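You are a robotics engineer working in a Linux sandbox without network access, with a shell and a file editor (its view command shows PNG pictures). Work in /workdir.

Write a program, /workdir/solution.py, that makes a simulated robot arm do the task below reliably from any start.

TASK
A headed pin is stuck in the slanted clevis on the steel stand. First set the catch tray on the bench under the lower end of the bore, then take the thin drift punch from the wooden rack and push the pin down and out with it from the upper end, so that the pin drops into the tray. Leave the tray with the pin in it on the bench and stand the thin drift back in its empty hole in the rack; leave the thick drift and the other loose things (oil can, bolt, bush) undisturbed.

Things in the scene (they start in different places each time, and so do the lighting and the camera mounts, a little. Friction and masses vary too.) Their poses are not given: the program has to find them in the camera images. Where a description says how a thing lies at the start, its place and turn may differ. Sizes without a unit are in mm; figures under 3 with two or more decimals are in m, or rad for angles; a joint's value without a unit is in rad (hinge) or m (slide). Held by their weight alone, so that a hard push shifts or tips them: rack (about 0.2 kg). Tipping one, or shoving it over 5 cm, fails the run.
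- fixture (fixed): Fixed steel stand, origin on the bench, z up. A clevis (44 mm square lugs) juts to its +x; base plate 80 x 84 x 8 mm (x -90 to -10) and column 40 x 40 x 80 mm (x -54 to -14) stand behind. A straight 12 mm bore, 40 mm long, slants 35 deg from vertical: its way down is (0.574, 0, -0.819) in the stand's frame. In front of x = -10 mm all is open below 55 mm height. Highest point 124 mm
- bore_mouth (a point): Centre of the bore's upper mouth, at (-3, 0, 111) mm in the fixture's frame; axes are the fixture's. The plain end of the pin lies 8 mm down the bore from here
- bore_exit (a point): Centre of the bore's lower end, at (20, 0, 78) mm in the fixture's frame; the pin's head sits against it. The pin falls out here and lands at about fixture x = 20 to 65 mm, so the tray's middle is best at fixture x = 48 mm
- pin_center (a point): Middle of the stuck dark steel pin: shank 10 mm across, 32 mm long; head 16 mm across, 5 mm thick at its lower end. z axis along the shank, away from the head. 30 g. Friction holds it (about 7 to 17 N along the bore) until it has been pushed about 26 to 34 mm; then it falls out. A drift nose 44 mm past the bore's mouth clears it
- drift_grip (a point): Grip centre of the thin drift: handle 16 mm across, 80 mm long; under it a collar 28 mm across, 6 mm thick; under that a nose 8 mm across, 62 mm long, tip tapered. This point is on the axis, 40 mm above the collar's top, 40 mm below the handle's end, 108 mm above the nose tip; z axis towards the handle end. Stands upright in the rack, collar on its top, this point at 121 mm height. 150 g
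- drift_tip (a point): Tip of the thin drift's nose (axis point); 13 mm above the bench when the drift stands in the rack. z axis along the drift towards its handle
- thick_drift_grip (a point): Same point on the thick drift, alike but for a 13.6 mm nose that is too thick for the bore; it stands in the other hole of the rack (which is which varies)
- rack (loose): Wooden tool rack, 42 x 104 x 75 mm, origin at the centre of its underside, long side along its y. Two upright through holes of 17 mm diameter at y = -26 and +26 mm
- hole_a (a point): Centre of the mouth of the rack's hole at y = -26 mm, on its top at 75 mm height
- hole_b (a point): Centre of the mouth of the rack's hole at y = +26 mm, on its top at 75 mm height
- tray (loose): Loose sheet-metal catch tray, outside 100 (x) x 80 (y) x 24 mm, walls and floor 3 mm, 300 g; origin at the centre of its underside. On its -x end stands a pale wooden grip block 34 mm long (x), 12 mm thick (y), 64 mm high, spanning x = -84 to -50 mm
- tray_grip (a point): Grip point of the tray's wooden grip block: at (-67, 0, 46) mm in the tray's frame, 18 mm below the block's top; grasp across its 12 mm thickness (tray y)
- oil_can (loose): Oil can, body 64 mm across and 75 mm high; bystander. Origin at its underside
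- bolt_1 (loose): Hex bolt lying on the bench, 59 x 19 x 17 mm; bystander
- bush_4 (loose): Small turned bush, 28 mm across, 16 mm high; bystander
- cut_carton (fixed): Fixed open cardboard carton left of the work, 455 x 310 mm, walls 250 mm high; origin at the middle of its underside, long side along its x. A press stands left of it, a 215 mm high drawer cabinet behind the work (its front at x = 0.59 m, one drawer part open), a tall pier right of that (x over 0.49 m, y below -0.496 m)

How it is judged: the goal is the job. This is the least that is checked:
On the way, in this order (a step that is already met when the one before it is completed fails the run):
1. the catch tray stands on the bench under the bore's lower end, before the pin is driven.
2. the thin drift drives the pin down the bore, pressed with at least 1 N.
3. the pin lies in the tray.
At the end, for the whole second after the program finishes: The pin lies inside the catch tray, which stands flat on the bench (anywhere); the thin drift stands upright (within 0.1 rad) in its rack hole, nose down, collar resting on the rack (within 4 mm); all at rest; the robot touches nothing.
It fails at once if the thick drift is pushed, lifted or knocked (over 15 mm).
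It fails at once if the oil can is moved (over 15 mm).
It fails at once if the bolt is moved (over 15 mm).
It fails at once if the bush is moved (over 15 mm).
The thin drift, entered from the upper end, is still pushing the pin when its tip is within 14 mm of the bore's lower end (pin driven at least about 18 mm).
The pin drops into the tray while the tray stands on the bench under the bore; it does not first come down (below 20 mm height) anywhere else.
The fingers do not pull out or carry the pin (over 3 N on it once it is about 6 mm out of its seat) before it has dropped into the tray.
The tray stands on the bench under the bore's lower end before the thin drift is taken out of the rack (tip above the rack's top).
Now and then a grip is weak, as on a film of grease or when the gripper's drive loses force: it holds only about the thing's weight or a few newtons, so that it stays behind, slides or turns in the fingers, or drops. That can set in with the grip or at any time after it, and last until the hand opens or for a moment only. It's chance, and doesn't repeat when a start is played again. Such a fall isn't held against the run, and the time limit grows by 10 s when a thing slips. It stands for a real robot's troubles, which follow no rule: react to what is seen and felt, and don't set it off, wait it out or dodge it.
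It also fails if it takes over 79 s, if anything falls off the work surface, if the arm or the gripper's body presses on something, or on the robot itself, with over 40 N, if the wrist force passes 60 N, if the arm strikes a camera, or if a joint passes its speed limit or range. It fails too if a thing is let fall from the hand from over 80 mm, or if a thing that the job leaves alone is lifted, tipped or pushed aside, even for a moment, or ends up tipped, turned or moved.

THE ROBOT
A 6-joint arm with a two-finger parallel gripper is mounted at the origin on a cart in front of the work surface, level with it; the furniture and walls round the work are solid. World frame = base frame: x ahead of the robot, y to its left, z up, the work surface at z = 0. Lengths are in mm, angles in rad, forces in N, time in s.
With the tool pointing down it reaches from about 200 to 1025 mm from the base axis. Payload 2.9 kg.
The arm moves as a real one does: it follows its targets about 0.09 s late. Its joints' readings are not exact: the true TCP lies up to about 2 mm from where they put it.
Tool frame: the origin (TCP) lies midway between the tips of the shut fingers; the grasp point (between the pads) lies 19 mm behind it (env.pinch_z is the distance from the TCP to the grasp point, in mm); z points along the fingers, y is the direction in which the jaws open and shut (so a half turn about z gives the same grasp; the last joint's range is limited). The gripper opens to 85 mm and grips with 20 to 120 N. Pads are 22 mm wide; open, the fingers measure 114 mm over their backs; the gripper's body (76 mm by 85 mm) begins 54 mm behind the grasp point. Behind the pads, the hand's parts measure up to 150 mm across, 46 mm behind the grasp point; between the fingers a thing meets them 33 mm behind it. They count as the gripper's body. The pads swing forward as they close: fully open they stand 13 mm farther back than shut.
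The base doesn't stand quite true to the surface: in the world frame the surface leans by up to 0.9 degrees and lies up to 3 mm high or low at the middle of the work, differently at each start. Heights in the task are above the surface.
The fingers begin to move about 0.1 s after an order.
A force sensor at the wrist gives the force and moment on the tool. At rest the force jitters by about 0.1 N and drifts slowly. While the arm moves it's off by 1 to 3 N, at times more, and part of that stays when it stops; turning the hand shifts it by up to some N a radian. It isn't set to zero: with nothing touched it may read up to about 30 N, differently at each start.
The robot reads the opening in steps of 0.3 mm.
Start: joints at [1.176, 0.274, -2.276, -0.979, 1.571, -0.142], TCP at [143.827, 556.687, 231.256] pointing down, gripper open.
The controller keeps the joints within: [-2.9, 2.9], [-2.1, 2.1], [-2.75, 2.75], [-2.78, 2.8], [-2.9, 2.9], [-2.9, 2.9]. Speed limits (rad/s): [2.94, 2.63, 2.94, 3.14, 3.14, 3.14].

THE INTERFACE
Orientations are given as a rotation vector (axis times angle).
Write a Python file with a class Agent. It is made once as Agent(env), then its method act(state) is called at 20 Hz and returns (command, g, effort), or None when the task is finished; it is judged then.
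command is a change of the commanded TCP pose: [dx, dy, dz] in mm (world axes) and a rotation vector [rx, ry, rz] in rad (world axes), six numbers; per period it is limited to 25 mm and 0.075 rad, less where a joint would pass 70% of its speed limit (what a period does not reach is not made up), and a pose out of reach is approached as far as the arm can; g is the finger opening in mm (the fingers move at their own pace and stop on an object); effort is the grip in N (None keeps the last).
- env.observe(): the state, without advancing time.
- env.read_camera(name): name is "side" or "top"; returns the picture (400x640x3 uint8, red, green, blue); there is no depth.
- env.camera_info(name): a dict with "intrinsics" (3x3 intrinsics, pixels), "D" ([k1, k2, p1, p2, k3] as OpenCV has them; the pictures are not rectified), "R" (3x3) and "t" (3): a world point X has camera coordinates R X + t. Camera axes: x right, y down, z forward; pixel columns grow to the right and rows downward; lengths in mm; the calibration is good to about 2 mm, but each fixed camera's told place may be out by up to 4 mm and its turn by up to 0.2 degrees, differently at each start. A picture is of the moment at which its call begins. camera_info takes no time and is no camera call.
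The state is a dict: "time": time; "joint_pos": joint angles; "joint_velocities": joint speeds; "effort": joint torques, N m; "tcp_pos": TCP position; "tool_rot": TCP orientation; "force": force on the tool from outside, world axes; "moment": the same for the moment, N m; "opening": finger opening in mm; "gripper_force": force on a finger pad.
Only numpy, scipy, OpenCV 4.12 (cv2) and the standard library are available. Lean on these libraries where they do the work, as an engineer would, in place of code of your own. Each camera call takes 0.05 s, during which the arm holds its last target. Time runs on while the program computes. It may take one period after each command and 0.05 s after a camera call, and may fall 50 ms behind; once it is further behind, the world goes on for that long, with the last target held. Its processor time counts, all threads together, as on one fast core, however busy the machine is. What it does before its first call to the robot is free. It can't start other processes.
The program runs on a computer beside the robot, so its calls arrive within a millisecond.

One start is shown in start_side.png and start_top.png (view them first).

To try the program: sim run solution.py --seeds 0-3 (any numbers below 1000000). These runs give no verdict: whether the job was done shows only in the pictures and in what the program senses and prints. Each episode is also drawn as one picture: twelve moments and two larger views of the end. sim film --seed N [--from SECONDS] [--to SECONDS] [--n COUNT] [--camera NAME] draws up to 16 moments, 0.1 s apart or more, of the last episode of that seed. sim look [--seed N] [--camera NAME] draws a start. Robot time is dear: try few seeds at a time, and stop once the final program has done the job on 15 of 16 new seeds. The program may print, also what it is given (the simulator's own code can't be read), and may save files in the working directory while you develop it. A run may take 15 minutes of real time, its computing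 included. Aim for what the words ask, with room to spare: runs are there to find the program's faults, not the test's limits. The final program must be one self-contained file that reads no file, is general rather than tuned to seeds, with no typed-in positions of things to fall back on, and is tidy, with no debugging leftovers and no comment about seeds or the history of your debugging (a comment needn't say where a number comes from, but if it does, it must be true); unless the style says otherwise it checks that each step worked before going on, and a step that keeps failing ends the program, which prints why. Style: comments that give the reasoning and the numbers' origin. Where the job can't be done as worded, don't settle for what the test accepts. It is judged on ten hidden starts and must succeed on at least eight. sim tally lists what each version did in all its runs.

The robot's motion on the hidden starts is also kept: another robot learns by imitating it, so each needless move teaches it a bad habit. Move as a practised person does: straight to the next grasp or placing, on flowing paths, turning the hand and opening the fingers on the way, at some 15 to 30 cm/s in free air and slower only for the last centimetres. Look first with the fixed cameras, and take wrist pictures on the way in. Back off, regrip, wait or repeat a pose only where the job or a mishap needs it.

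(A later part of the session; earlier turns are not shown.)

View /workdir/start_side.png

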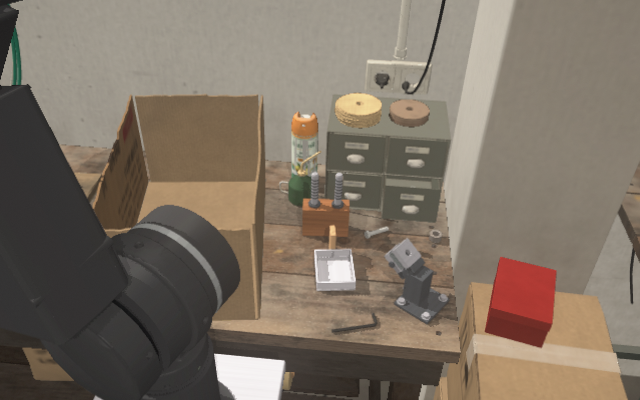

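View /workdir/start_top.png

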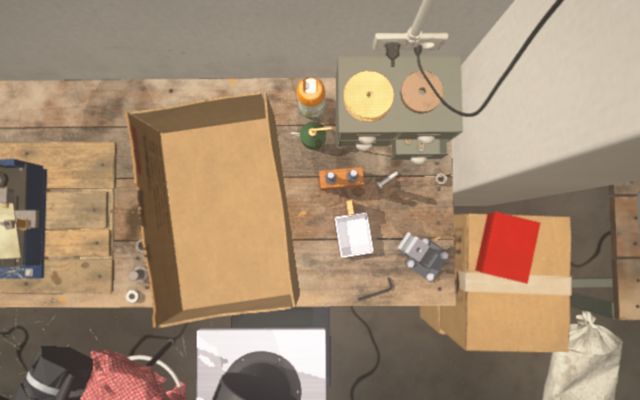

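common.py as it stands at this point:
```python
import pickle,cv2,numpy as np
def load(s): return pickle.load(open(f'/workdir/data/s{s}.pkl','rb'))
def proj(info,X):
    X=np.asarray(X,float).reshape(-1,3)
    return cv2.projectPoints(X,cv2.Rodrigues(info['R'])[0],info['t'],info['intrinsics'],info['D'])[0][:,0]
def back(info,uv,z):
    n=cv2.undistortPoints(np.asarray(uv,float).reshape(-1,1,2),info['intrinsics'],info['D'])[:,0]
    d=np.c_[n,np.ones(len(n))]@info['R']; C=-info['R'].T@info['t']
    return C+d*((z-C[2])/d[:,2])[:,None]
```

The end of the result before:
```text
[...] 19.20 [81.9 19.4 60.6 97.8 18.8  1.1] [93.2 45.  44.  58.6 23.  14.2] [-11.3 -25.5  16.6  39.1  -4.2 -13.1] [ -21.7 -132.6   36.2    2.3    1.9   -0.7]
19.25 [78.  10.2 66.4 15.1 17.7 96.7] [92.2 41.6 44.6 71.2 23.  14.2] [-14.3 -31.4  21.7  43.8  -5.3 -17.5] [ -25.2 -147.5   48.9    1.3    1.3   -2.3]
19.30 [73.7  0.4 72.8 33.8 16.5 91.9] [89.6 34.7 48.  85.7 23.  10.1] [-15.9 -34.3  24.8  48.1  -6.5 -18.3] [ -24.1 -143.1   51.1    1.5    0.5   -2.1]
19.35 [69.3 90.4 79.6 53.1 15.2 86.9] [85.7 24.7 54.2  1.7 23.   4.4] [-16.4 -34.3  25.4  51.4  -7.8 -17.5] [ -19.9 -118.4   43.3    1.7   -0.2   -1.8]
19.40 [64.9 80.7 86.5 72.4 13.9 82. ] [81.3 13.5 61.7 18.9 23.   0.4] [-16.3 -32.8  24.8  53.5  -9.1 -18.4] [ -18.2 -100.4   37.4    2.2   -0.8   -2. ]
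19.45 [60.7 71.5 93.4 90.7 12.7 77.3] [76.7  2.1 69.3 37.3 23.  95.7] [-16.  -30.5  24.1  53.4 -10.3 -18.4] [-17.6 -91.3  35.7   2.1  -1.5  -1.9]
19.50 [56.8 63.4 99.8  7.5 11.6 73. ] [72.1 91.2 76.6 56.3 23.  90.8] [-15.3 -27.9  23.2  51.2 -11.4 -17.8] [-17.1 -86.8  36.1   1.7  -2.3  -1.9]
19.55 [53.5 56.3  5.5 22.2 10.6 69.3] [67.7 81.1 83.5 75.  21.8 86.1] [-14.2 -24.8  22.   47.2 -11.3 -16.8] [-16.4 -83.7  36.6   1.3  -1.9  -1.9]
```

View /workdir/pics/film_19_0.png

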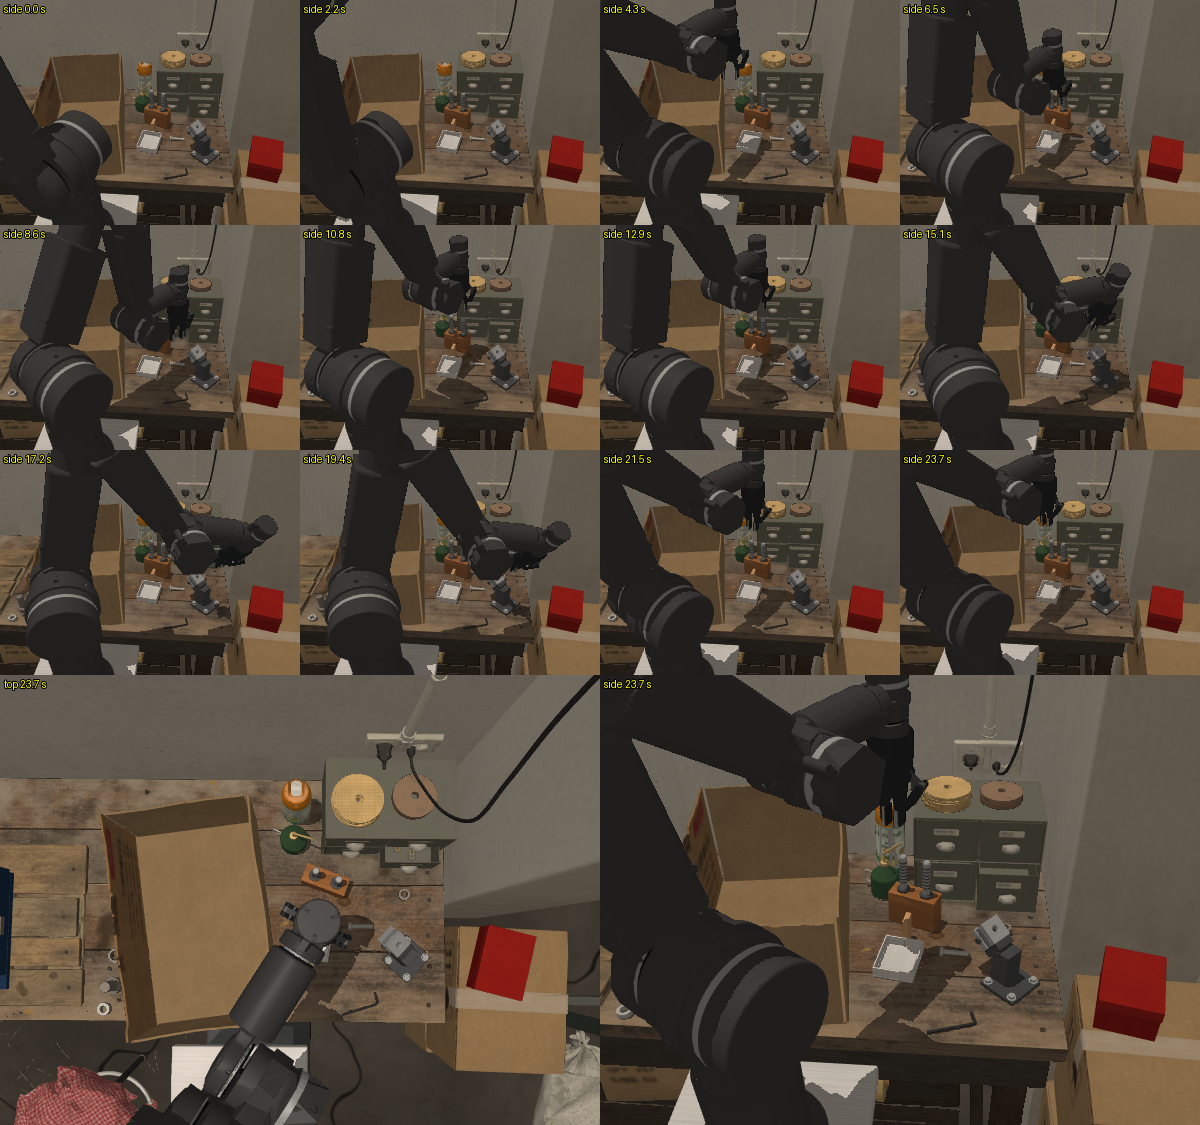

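```bash
cd /workdir; cat >> common.py <<'E'
def rect(im,info,z,x0,x1,y0,y1,mm):
    X,Y=np.meshgrid(np.arange(x1,x0,-mm),np.arange(y1,y0,-mm),indexing='ij')
    uv=proj(info,np.c_[X.ravel(),Y.ravel(),np.full(X.size,z)]).reshape(*X.shape,2).astype(np.float32)
    o=cv2.remap(im,uv[...,0],uv[...,1],cv2.INTER_CUBIC)[...,::-1].copy()
    for x in range(int(np.ceil(x0/50))*50,x1,50):
        for y in range(int(np.ceil(y0/50))*50,y1,50):
            cv2.circle(o,(int((y1-y)/mm),int((x1-x)/mm)),2 if (x%100 or y%100) else 3,(255,0,0) if (x%100 or y%100) else (0,0,255),-1)
    return o
E
python3 - <<'E'
from common import *
from scipy.spatial.transform import Rotation as Rot
o=[rect(load(s)['top'][0],load(s)['top_info'],250,100,800,-600,400,2) for s in (0,1,7,11,12,13)]
cv2.imwrite('pics/a.png',np.vstack([np.hstack(o[:3]),np.hstack(o[3:])]))
log,shots,info=pickle.load(open('data/exp1.pkl','rb'))
o=[]
for k in (1,3,4,6):
    st,a,b=shots[k]; q=st['joint_pos']; R=Rot.from_rotvec(st['tool_rot']).as_matrix()
    J5=st['tcp_pos']-226.9*R[:,2]; n=np.array([-np.sin(q[0]),np.cos(q[0]),0]); t=q[1]-q[2]+q[3]
    l=np.array([np.sin(t)*np.cos(q[0]),np.sin(t)*np.sin(q[0]),np.cos(t)]); J4=J5-240.66*l
    def circ(c,ax,r):
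        u=np.cross(ax,[.3,.2,1.]);u/=np.linalg.norm(u);v=np.cross(ax,u);t=np.linspace(0,6.283,40)[:,None]
        return c+r*(u*np.cos(t)+v*np.sin(t))
    cs=[circ(J4+n*20,n,50),circ(J4-n*20,n,50),circ(J4-n*130,n,50),circ(J4+l*70,l,40),circ(J4+l*180,l,40),circ(J5-R[:,2]*50,R[:,2],35)]
    row=[]
    for c,im in(('side',a),('top',b)):
        u,v=proj(info[c],(J4+J5)/2)[0].astype(int); u-=100;v=int(np.clip(v-100,0,200))
        im=cv2.resize((255*(im[v:v+200,u:u+200,::-1]/255.)**.6).astype(np.uint8),None,fx=3.5,fy=3.5,interpolation=cv2.INTER_CUBIC)
        for C in cs:
            cv2.polylines(im,[((proj(info[c],C)-[u,v]+.5)*3.5-.5).astype(np.int32)],True,(0,0,255),1)
        row.append(im)
    o.append(np.hstack(row))
cv2.imwrite('pics/b.png',np.vstack([o[0],o[1]]));cv2.imwrite('pics/c.png',np.vstack([o[2],o[3]]))
E
```

View /workdir/pics/a.png

View /workdir/pics/b.png

View /workdir/pics/c.png

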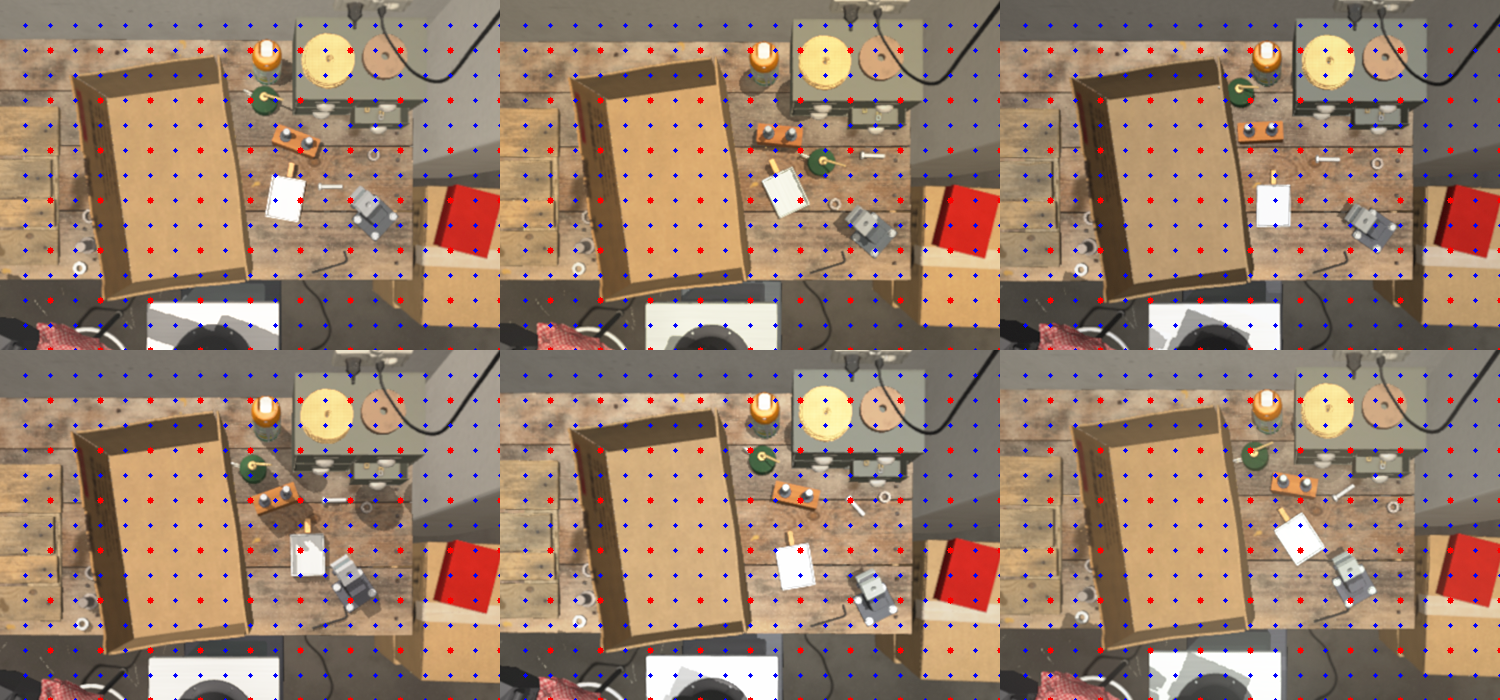

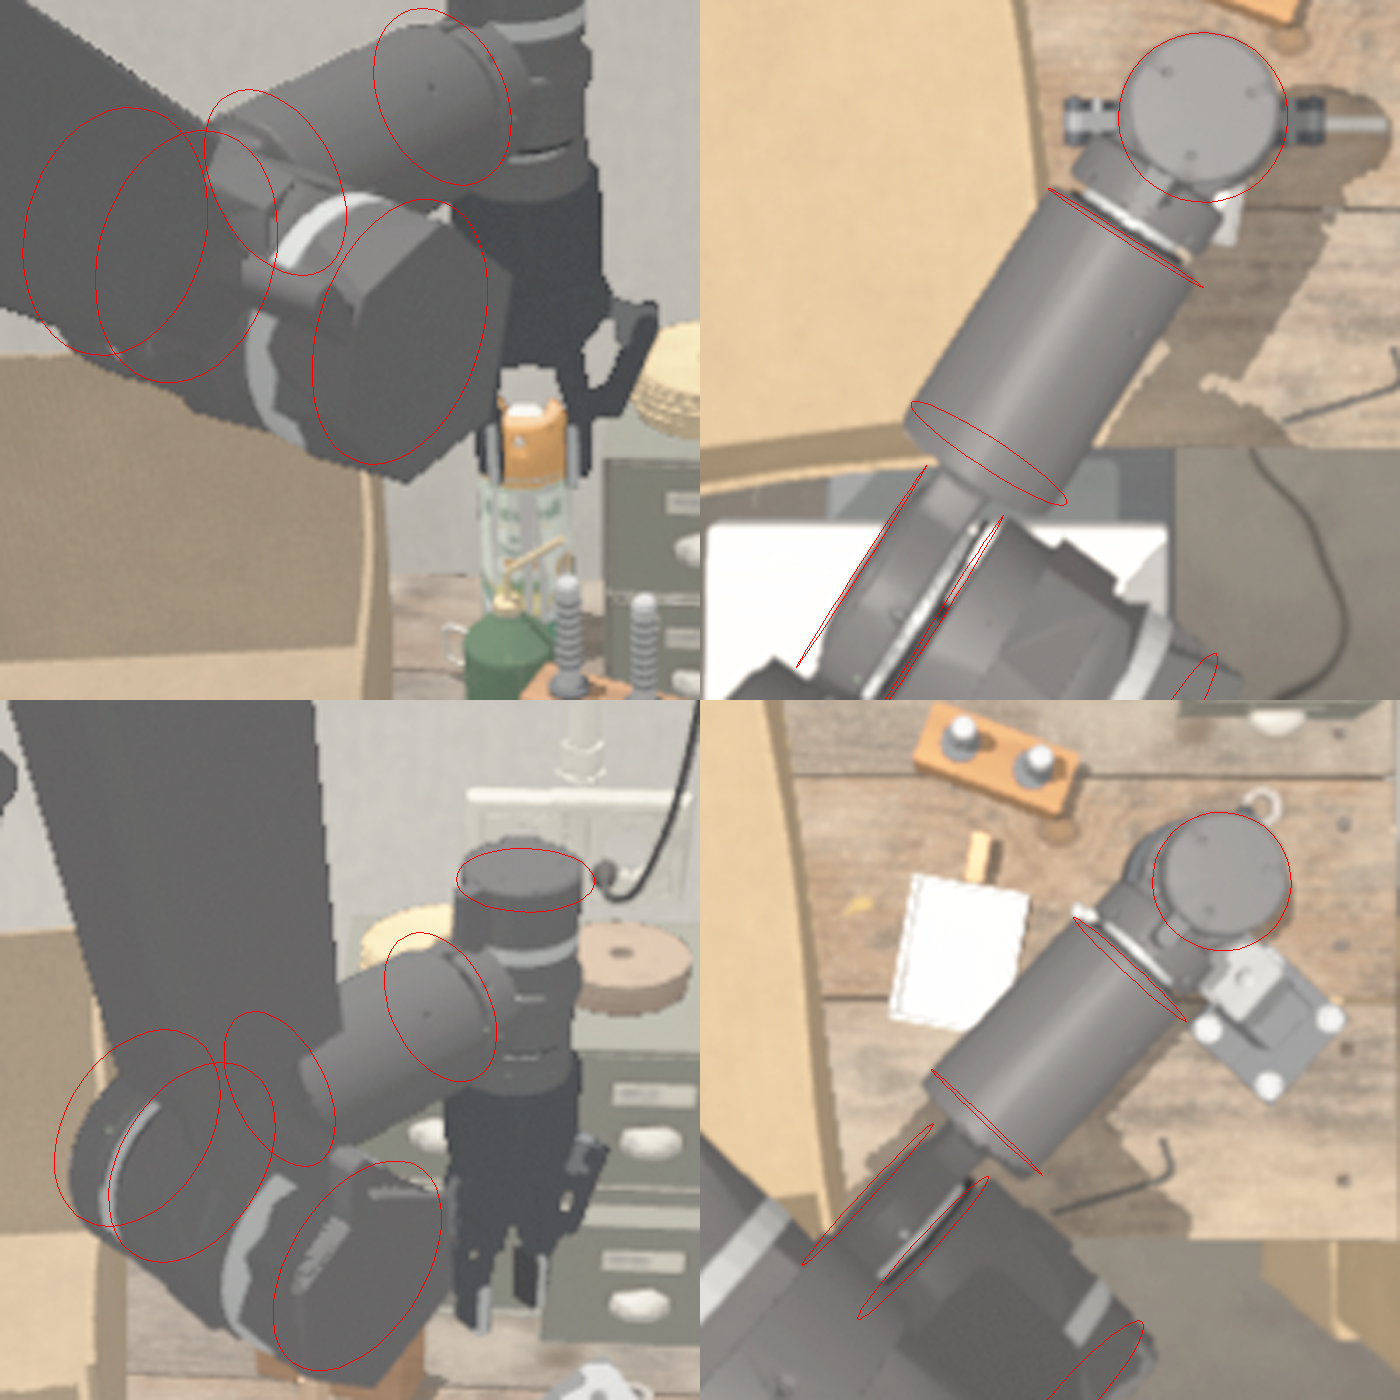

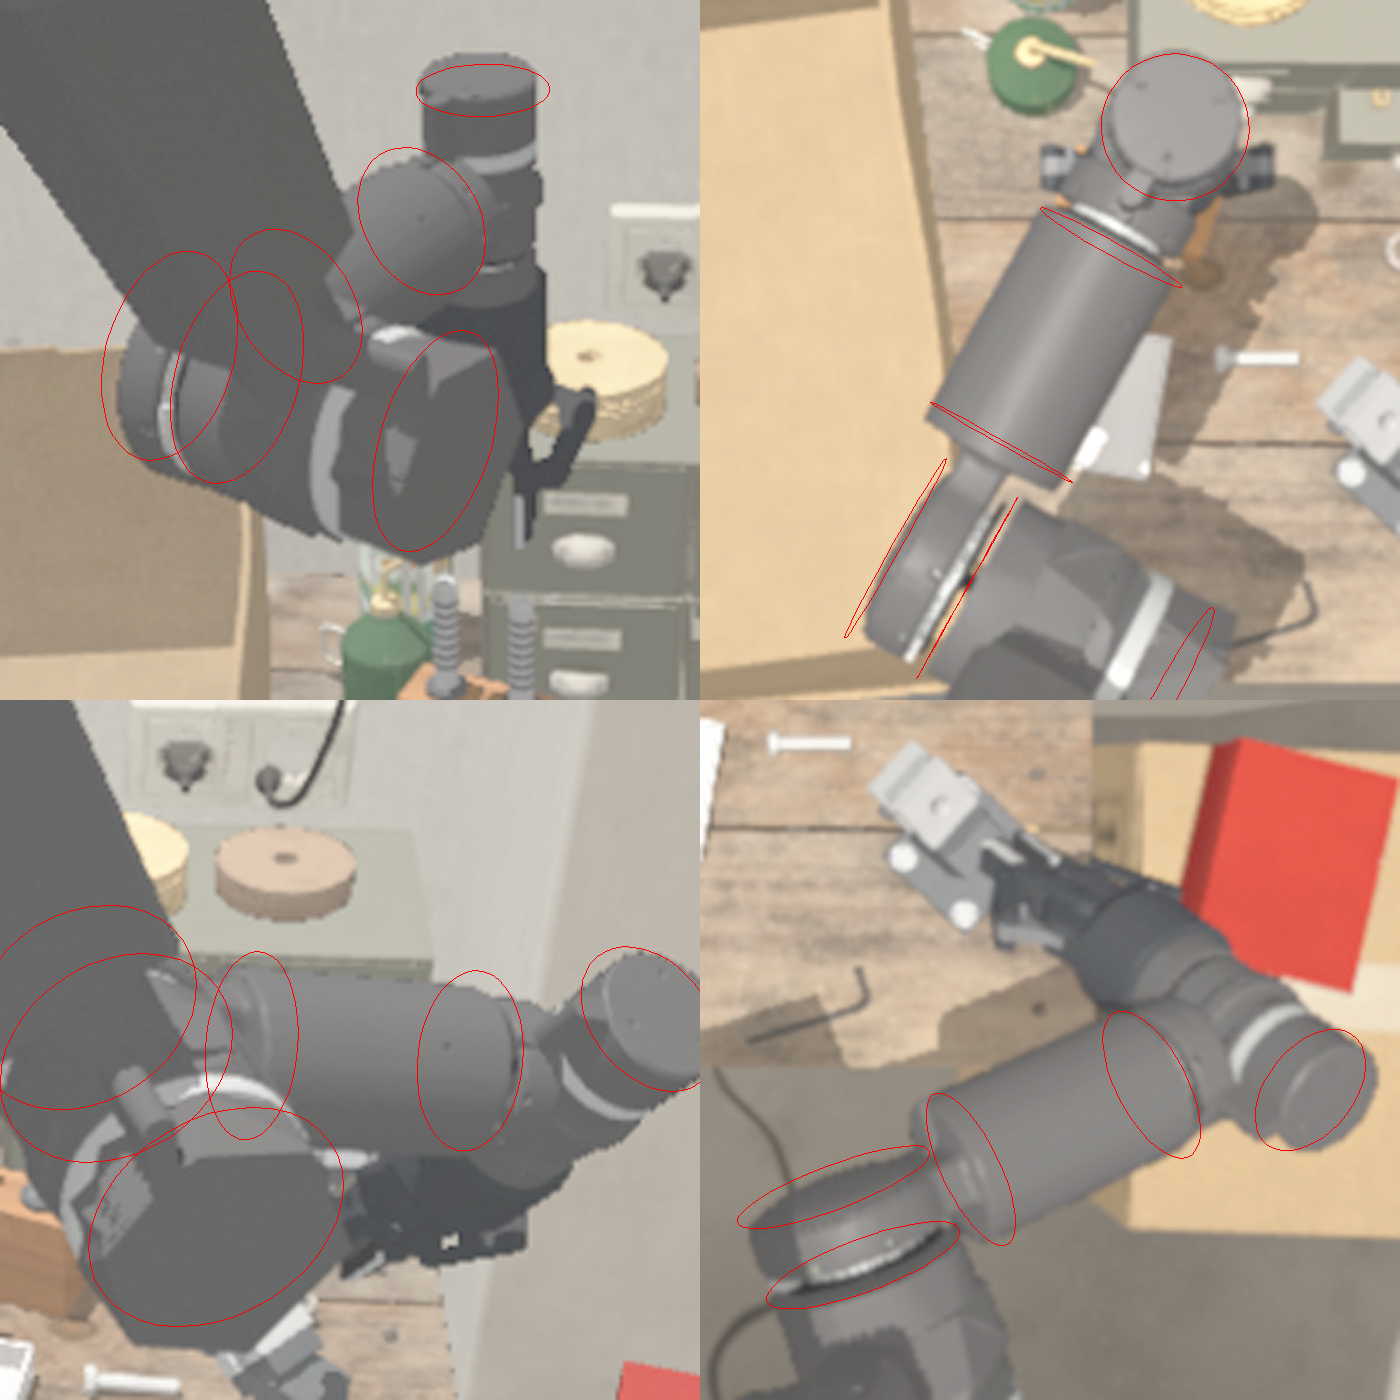

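```bash
cd /workdir; cat > vis.py <<'E'
import cv2
import numpy as np
from scipy.optimize import least_squares
from scipy.spatial.transform import Rotation

cv2.setNumThreads(1)
UP = np.array([0.0, 0.0, 1.0])


# ---------------------------------------------------------------- poses and solids

def unit(v):
    return v / np.linalg.norm(v, axis=-1, keepdims=True)


def turn(rotvec):
    return cv2.Rodrigues(np.asarray(rotvec, float))[0]


def rotvec(R):
    return Rotation.from_matrix(R).as_rotvec()


def pose(p=(0, 0, 0), R=np.eye(3)):
    T = np.eye(4)
    T[:3, :3], T[:3, 3] = R, p
    return T


def flat(x, y, yaw, z=0.0):
    return pose((x, y, z), turn((0, 0, yaw)))


def inv(T):
    return pose(-T[:3, :3].T @ T[:3, 3], T[:3, :3].T)


def put(T, pts):
    return np.asarray(pts, float) @ T[:3, :3].T + T[:3, 3]


class Solid:
    """A box, or a cylinder along its own z. `paint` is its rough look from above."""

    def __init__(self, centre, size, R=np.eye(3), round_=False, paint=None):
        self.T, self.half = pose(centre, R), np.asarray(size, float) / 2
        self.round, self.paint = round_, paint
        self.T_inv = inv(self.T)

    def distance(self, pts):
        """Signed distance of points (given in the parent frame) from the surface."""
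        p = np.abs(put(self.T_inv, pts))
        if self.round:
            d = [np.hypot(p[..., 0], p[..., 1]) - self.half[0], p[..., 2] - self.half[2]]
        else:
            d = [p[..., i] - self.half[i] for i in range(3)]
        outside = np.sqrt(sum(np.maximum(k, 0) ** 2 for k in d))
        return outside + np.minimum(np.maximum.reduce(d), 0)

    def corners(self):
        if self.round:
            a = np.linspace(0, 2 * np.pi, 16, endpoint=False)
            ring = np.c_[np.cos(a), np.sin(a)]
        else:
            ring = np.array([(1, 1), (-1, 1), (-1, -1), (1, -1)])
        return put(self.T, [(*r, z) * self.half for z in (1, -1) for r in ring])

    def outline(self, eye, parts, step=3.0):
        """Points and tangents along the "top" rim, "bottom" rim and "sides" as seen from `eye`."""
        pts, tangents = [], []

        def line(a, b):
            n = max(2, int(np.linalg.norm(b - a) / step))
            pts.append(a + np.outer((np.arange(n) + 1) / (n + 1), b - a))
            tangents.append(np.tile(unit(b - a), (n, 1)))

        r, _, h = self.half
        ring = np.array([(1, 1, 0), (-1, 1, 0), (-1, -1, 0), (1, -1, 0)]) * self.half
        for name, z in (("top", h), ("bottom", -h)):
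            if name in parts and self.round:
                a = np.linspace(0, 2 * np.pi, max(12, int(2 * np.pi * r / step)), endpoint=False)
                pts.append(np.c_[r * np.cos(a), r * np.sin(a), np.full(len(a), z)])
                tangents.append(np.c_[-np.sin(a), np.cos(a), 0 * a])
            elif name in parts:
                for i in range(4):
                    line(ring[i - 1] + z * UP, ring[i] + z * UP)
        if "sides" in parts:
            if self.round:
                side = r * unit(np.cross(UP, put(self.T_inv, eye)))
                ring = [side, -side]
            for c in ring:
                line(c - h * UP, c + h * UP)
        return put(self.T, np.vstack(pts)), np.vstack(tangents) @ self.T[:3, :3].T


def box(x, y, z, **kw):
    """Box from its three (low, high) ranges."""
    spans = np.array([x, y, z], float)
    return Solid(spans.mean(1), np.ptp(spans, axis=1), **kw)


def rod(a, b, diameter, **kw):
    """Cylinder from point a to point b (its "top" end)."""
    a, b = np.asarray(a, float), np.asarray(b, float)
    R = Rotation.align_vectors([unit(b - a)], [UP])[0].as_matrix()
    return Solid((a + b) / 2, (diameter, diameter, np.linalg.norm(b - a)), R, round_=True, **kw)


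def distance(solids, pts):
    return np.minimum.reduce([s.distance(pts) for s in solids])


class Model:
    """A thing: the solids it is made of, and which of their edges show well in a picture."""

    def __init__(self, solids, edges=()):
        self.solids, self.edges = solids, edges

    def visible_edges(self, eye):
        pts, tangents = map(np.vstack, zip(*(s.outline(eye, parts) for s, parts in self.edges)))
        rays = pts[:, None] + unit(eye - pts)[:, None] * np.array([3, 8, 16, 28, 42, 60, 80, 105])[:, None]
        seen = distance(self.solids, rays).min(1) > -0.2
        return pts[seen], tangents[seen]


# Paint is (brightness, warmth), see `looks`; the values are read off the top camera's pictures.
BENCH_PAINT, DARK, STEEL, WHITE = (0.62, 0.24), (0.42, 0.0), (0.72, 0.02), (0.95, 0.01)

SLANT = np.radians(35)
BORE_DIR = np.array([np.sin(SLANT), 0, -np.cos(SLANT)])
MOUTH = np.array([-3.0, 0, 111])
_plate = box((-90, -10), (-42, 42), (0, 8), paint=DARK)
_column = box((-54, -14), (-20, 20), (8, 88), paint=DARK)
_clevis = Solid(MOUTH + 20 * BORE_DIR, (44, 44, 40), turn((0, -SLANT, 0)), paint=STEEL)
_washers = [rod((x, y, 8), (x, y, 10), 19, paint=WHITE) for x in (-79, -21) for y in (-31, 31)]
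STAND = Model([_plate, *_washers, _column, _clevis],
              [(_plate, ["top"]), (_column, ["sides"]), (_clevis, ["top"]),
               (rod(MOUTH + BORE_DIR, MOUTH, 12), ["top"])])

_pan = box((-50, 50), (-40, 40), (0, 24), paint=WHITE)
_block = box((-84, -50), (-6, 6), (0, 64), paint=(0.85, 0.3))
TRAY = Model([_pan, _block], [(_pan, ["top", "sides"]), (_block, ["top", "sides"])])

# The drift's frame is at the tip of its nose, z towards the handle.
_nose, _collar, _handle = (rod((0, 0, a), (0, 0, b), d, paint=p) for a, b, d, p in
                           ((0, 62, 8, STEEL), (62, 68, 28, DARK), (68, 148, 16, STEEL)))
DRIFT = Model([_nose, _collar, _handle], [(_nose, ["sides"]), (_collar, ["top", "bottom"]), (_handle, ["sides"])])

HOLES = (-26.0, 26.0)
_wood = box((-21, 21), (-52, 52), (0, 75), paint=(0.6, 0.55))
_collars = [rod((0, y, 75), (0, y, 81), 28, paint=DARK) for y in HOLES]
_handles = [rod((0, y, 81), (0, y, 161), 16, paint=STEEL) for y in HOLES]
RACK = Model([_wood, *_collars, *_handles], [(_wood, ["top", "sides"])])

_spout = rod((0, 0, 95), (55, 0, 135), 6, paint=(0.8, 0.3))
OIL_CAN = Model([box((-52, -30), (-3, 3), (15, 65), paint=STEEL), rod((0, 0, 0), (0, 0, 75), 64, paint=(0.25, 0.0)),
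                 rod((0, 0, 75), (0, 0, 100), 18, paint=(0.9, 0.25)), _spout])
BOLT = Model([box((-29, 30), (-5, 5), (0, 14), paint=WHITE), box((-29, -21), (-9, 9), (0, 17), paint=WHITE)])
BUSH = Model([rod((0, 0, 0), (0, 0, 16), 28, paint=(0.8, 0.1)), rod((0, 0, 15), (0, 0, 16), 16, paint=(0.5, 0.2))])


# ---------------------------------------------------------------- cameras

class Camera:
    def __init__(self, info):
        self.K, self.D, self.R = (np.asarray(info[k], float) for k in ("intrinsics", "D", "R"))
        self.eye = -self.R.T @ np.asarray(info["t"], float)

    def project(self, pts, error=np.zeros(6)):
        """Pixels of world points; `error` corrects the told place (mm) and turn (rad)."""
        c = (np.asarray(pts, float) - self.eye - error[:3]) @ (turn(error[3:]) @ self.R).T
        x, y = c[..., 0] / c[..., 2], c[..., 1] / c[..., 2]
        k1, k2, p1, p2, k3 = self.D
        r2 = x * x + y * y
        k = 1 + r2 * (k1 + r2 * (k2 + r2 * k3))
        u = x * k + 2 * p1 * x * y + p2 * (r2 + 2 * x * x)
        v = y * k + 2 * p2 * x * y + p1 * (r2 + 2 * y * y)
        return np.stack([u * self.K[0, 0] + self.K[0, 2], v * self.K[1, 1] + self.K[1, 2]], -1)

    def on_plane(self, pixel, z):
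        ray = np.append(cv2.undistortPoints(np.array([[pixel]], float), self.K, self.D)[0, 0], 1) @ self.R
        return self.eye + ray * (z - self.eye[2]) / ray[2]


def looks(image):
    """Brightness and warmth, (red - blue) / (red + blue): wood is warm and steel is not, lit or shaded."""
    rgb = image.astype(np.float32)
    return np.dstack([rgb.mean(2) / 255, (rgb[..., 0] - rgb[..., 2]) / (rgb[..., 0] + rgb[..., 2] + 1)])


def sketch(cam, model, T, half):
    """The model painted on a patch of bench round its origin, and the mask of it with a border."""
    corner = cam.project(T[:3, 3]) - half
    size = (2 * half + 1, 2 * half + 1)
    patch, mask = np.full((*size, 2), BENCH_PAINT, np.float32), np.zeros(size, np.uint8)
    for s in model.solids:
        hull = cv2.convexHull(np.int32((cam.project(put(T, s.corners())) - corner) * 16))
        cv2.fillConvexPoly(patch, hull, s.paint, shift=4)
        cv2.fillConvexPoly(mask, hull, 1, shift=4)
    return cv2.GaussianBlur(patch, (3, 3), 0.7), mask


def search(cam, seen, model, near, reach, yaws):
    """Best (score, x, y, yaw) of a model standing on the bench, by normalised correlation."""
    centre = cam.project((*near, 0))
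    extent = max(np.abs(cam.project(put(flat(*near, a), s.corners())) - centre).max()
                 for s in model.solids for a in np.arange(8) * np.pi / 4)
    half = int(extent) + 4
    side = 2 * (half + reach) + 1
    weight = np.float32([1, 2.5])
    window = np.dstack([cv2.getRectSubPix(c, (side, side), tuple(centre)) for c in cv2.split(seen)]) * weight
    best = (-1.0,)
    for yaw in yaws:
        patch, mask = sketch(cam, model, flat(*near, yaw), half)
        x, y, w, h = cv2.boundingRect(mask)
        x, y, w, h = max(x - 3, 0), max(y - 3, 0), w + 6, h + 6
        scores = cv2.matchTemplate(window[y:y + h + 2 * reach, x:x + w + 2 * reach],
                                   patch[y:y + h, x:x + w] * weight, cv2.TM_CCOEFF_NORMED)
        _, score, _, at = cv2.minMaxLoc(scores)
        if score > best[0]:
            best = (score, *cam.on_plane(centre + at - reach, 0)[:2], yaw)
    return best


def find(cam, seen, model, symmetry=1):
    """Search the whole work area coarsely, then finely round the best hit, and paint the find out."""
    yaws = np.arange(0, 2 * np.pi / symmetry, np.radians(15))
    _, x, y, yaw = search(cam, seen, model, (440, -270), 85, yaws)
    score, x, y, yaw = search(cam, seen, model, (x, y), 6, yaw + np.radians(np.arange(-15, 16, 3)))
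    for s in model.solids:
        hull = cv2.convexHull(np.int32(np.round(cam.project(put(flat(x, y, yaw), s.corners())))))
        cv2.fillConvexPoly(seen, hull, BENCH_PAINT)
        cv2.polylines(seen, [hull], True, BENCH_PAINT, 3)
    return score, np.array([x, y, yaw])
E
cat > t1.py <<'E'
from common import *
from vis import *
import time
o=[]
for s in range(16):
    d=load(s); cam=Camera(d['top_info']); seen=looks(d['top'][0]); t=time.process_time()
    im=cv2.resize(d['top'][0][100:310,275:470,::-1],None,fx=2,fy=2,interpolation=cv2.INTER_CUBIC); txt=''
    for n,m,sym in (('tray',TRAY,1),('rack',RACK,2),('stand',STAND,1),('can',OIL_CAN,1),('bolt',BOLT,2),('bush',BUSH,24)):
        sc,p=find(cam,seen,m,sym); txt+=' %s %.2f %4.0f %4.0f %4.0f|'%(n,sc,p[0],p[1],np.degrees(p[2]))
        for so in m.solids:
            cv2.polylines(im,[cv2.convexHull(np.int32((cam.project(put(flat(*p),so.corners()))-[275,100]+.25)*2))],True,(255,0,0),1)
    print(s,txt,'%.2f'%(time.process_time()-t)); o.append(im)
cv2.imwrite('pics/a.png',np.vstack([np.hstack(o[i*4:i*4+4]) for i in range(4)]))
E
python3 t1.py
```

View /workdir/pics/a.png

```text
0  tray 0.95  405 -173  171| rack 0.87  539 -198  159| stand 0.92  393 -354   48| can 0.77  637 -125  255| bolt 0.85  435 -282   93| bush 0.76  510 -387    0| 0.86
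1  tray 0.91  417 -176  204| rack 0.88  551 -161   -6| stand 0.90  347 -352   48| can 0.84  490 -259  252| bolt 0.79  507 -386   87| bush 0.66  390 -296    0| 0.95
2  tray 0.93  427 -189  138| rack 0.85  538 -139   12| stand 0.89  447 -381   27| can 0.70  620 -132  300| bolt 0.77  559 -269   84| bush 0.69  527 -392    9| 1.02
3  tray 0.95  388 -219  129| rack 0.85  506 -206   15| stand 0.90  339 -365   33| can 0.70  637 -132  300| bolt 0.82  504 -409   84| bush 0.70  556 -297   -9| 1.15
4  tray 0.94  417 -202  150| rack 0.83  536 -139   -6| stand 0.90  432 -364   33| can 0.67  616 -127  318| bolt 0.75  551 -299   81| bush 0.69  511 -392   -3| 0.89
5  tray 0.95  355 -245    9| rack 0.84  538 -164    9| stand 0.88  380 -384   27| can 0.77  611 -124  285| bolt 0.73  538 -321  111| bush 0.78  490 -402    0| 0.90
6  tray 0.89  432 -245  318| rack 0.86  526 -162    9| stand 0.89  411 -333   42| can 0.53  318 -428  147| bolt 0.78  529 -397  126| bush 0.81  464 -426    3| 1.08
7  tray 0.95  390 -146  180| rack 0.82  564 -116    3| stand 0.91  357 -350   54| can 0.50  321 -300  267| bolt 0.83  502 -276   87| bush 0.79  493 -395   -3| 1.04
8  tray 0.95  349 -210   -6| rack 0.86  528 -167  174| stand 0.91  401 -339   45| can 0.66  624 -124  285| bolt 0.80  481 -430   72| bush 0.66  551 -276   -9| 0.97
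9  tray 0.95  399 -188  201| rack 0.83  552 -153   12| stand 0.91  371 -358   60| can 0.67  618  -97  315| bolt 0.58  569 -323   54| bush 0.76  514 -378    3| 0.81
10  tray 0.95  364 -189  159| rack 0.87  506 -163   15| stand 0.90  367 -346   57| can 0.77  605 -120  300| bolt 0.77  515 -308   54| bush 0.70  517 -405   -6| 0.76
11  tray 0.92  395 -228  183| rack 0.84  528 -151   21| stand 0.91  352 -314   33| can 0.70  598 -101  270| bolt 0.73  529 -292   87| bush 0.74  510 -371    3| 0.88
12  tray 0.95  368 -198  189| rack 0.85  535 -200  168| stand 0.86  322 -368   30| can 0.80  620 -121  240| bolt 0.78  513 -345   42| bush 0.67  538 -413    6| 0.99
13  tray 0.94  426 -203  213| rack 0.85  551 -191  171| stand 0.90  355 -312   30| can 0.71  621 -100  300| bolt 0.76  539 -310  123| bush 0.76  504 -430    3| 0.91
14  tray 0.94  349 -196  147| rack 0.86  521 -188   -6| stand 0.90  381 -364   54| can 0.76  614  -98  315| bolt 0.79  507 -359  123| bush 0.83  497 -282    9| 0.91
15  tray 0.94  391 -198  339| rack 0.80  520 -180    6| stand 0.87  356 -349   39| can 0.57  633 -121  270| bolt 0.77  536 -325   72| bush 0.79  500 -411   -3| 0.84
```

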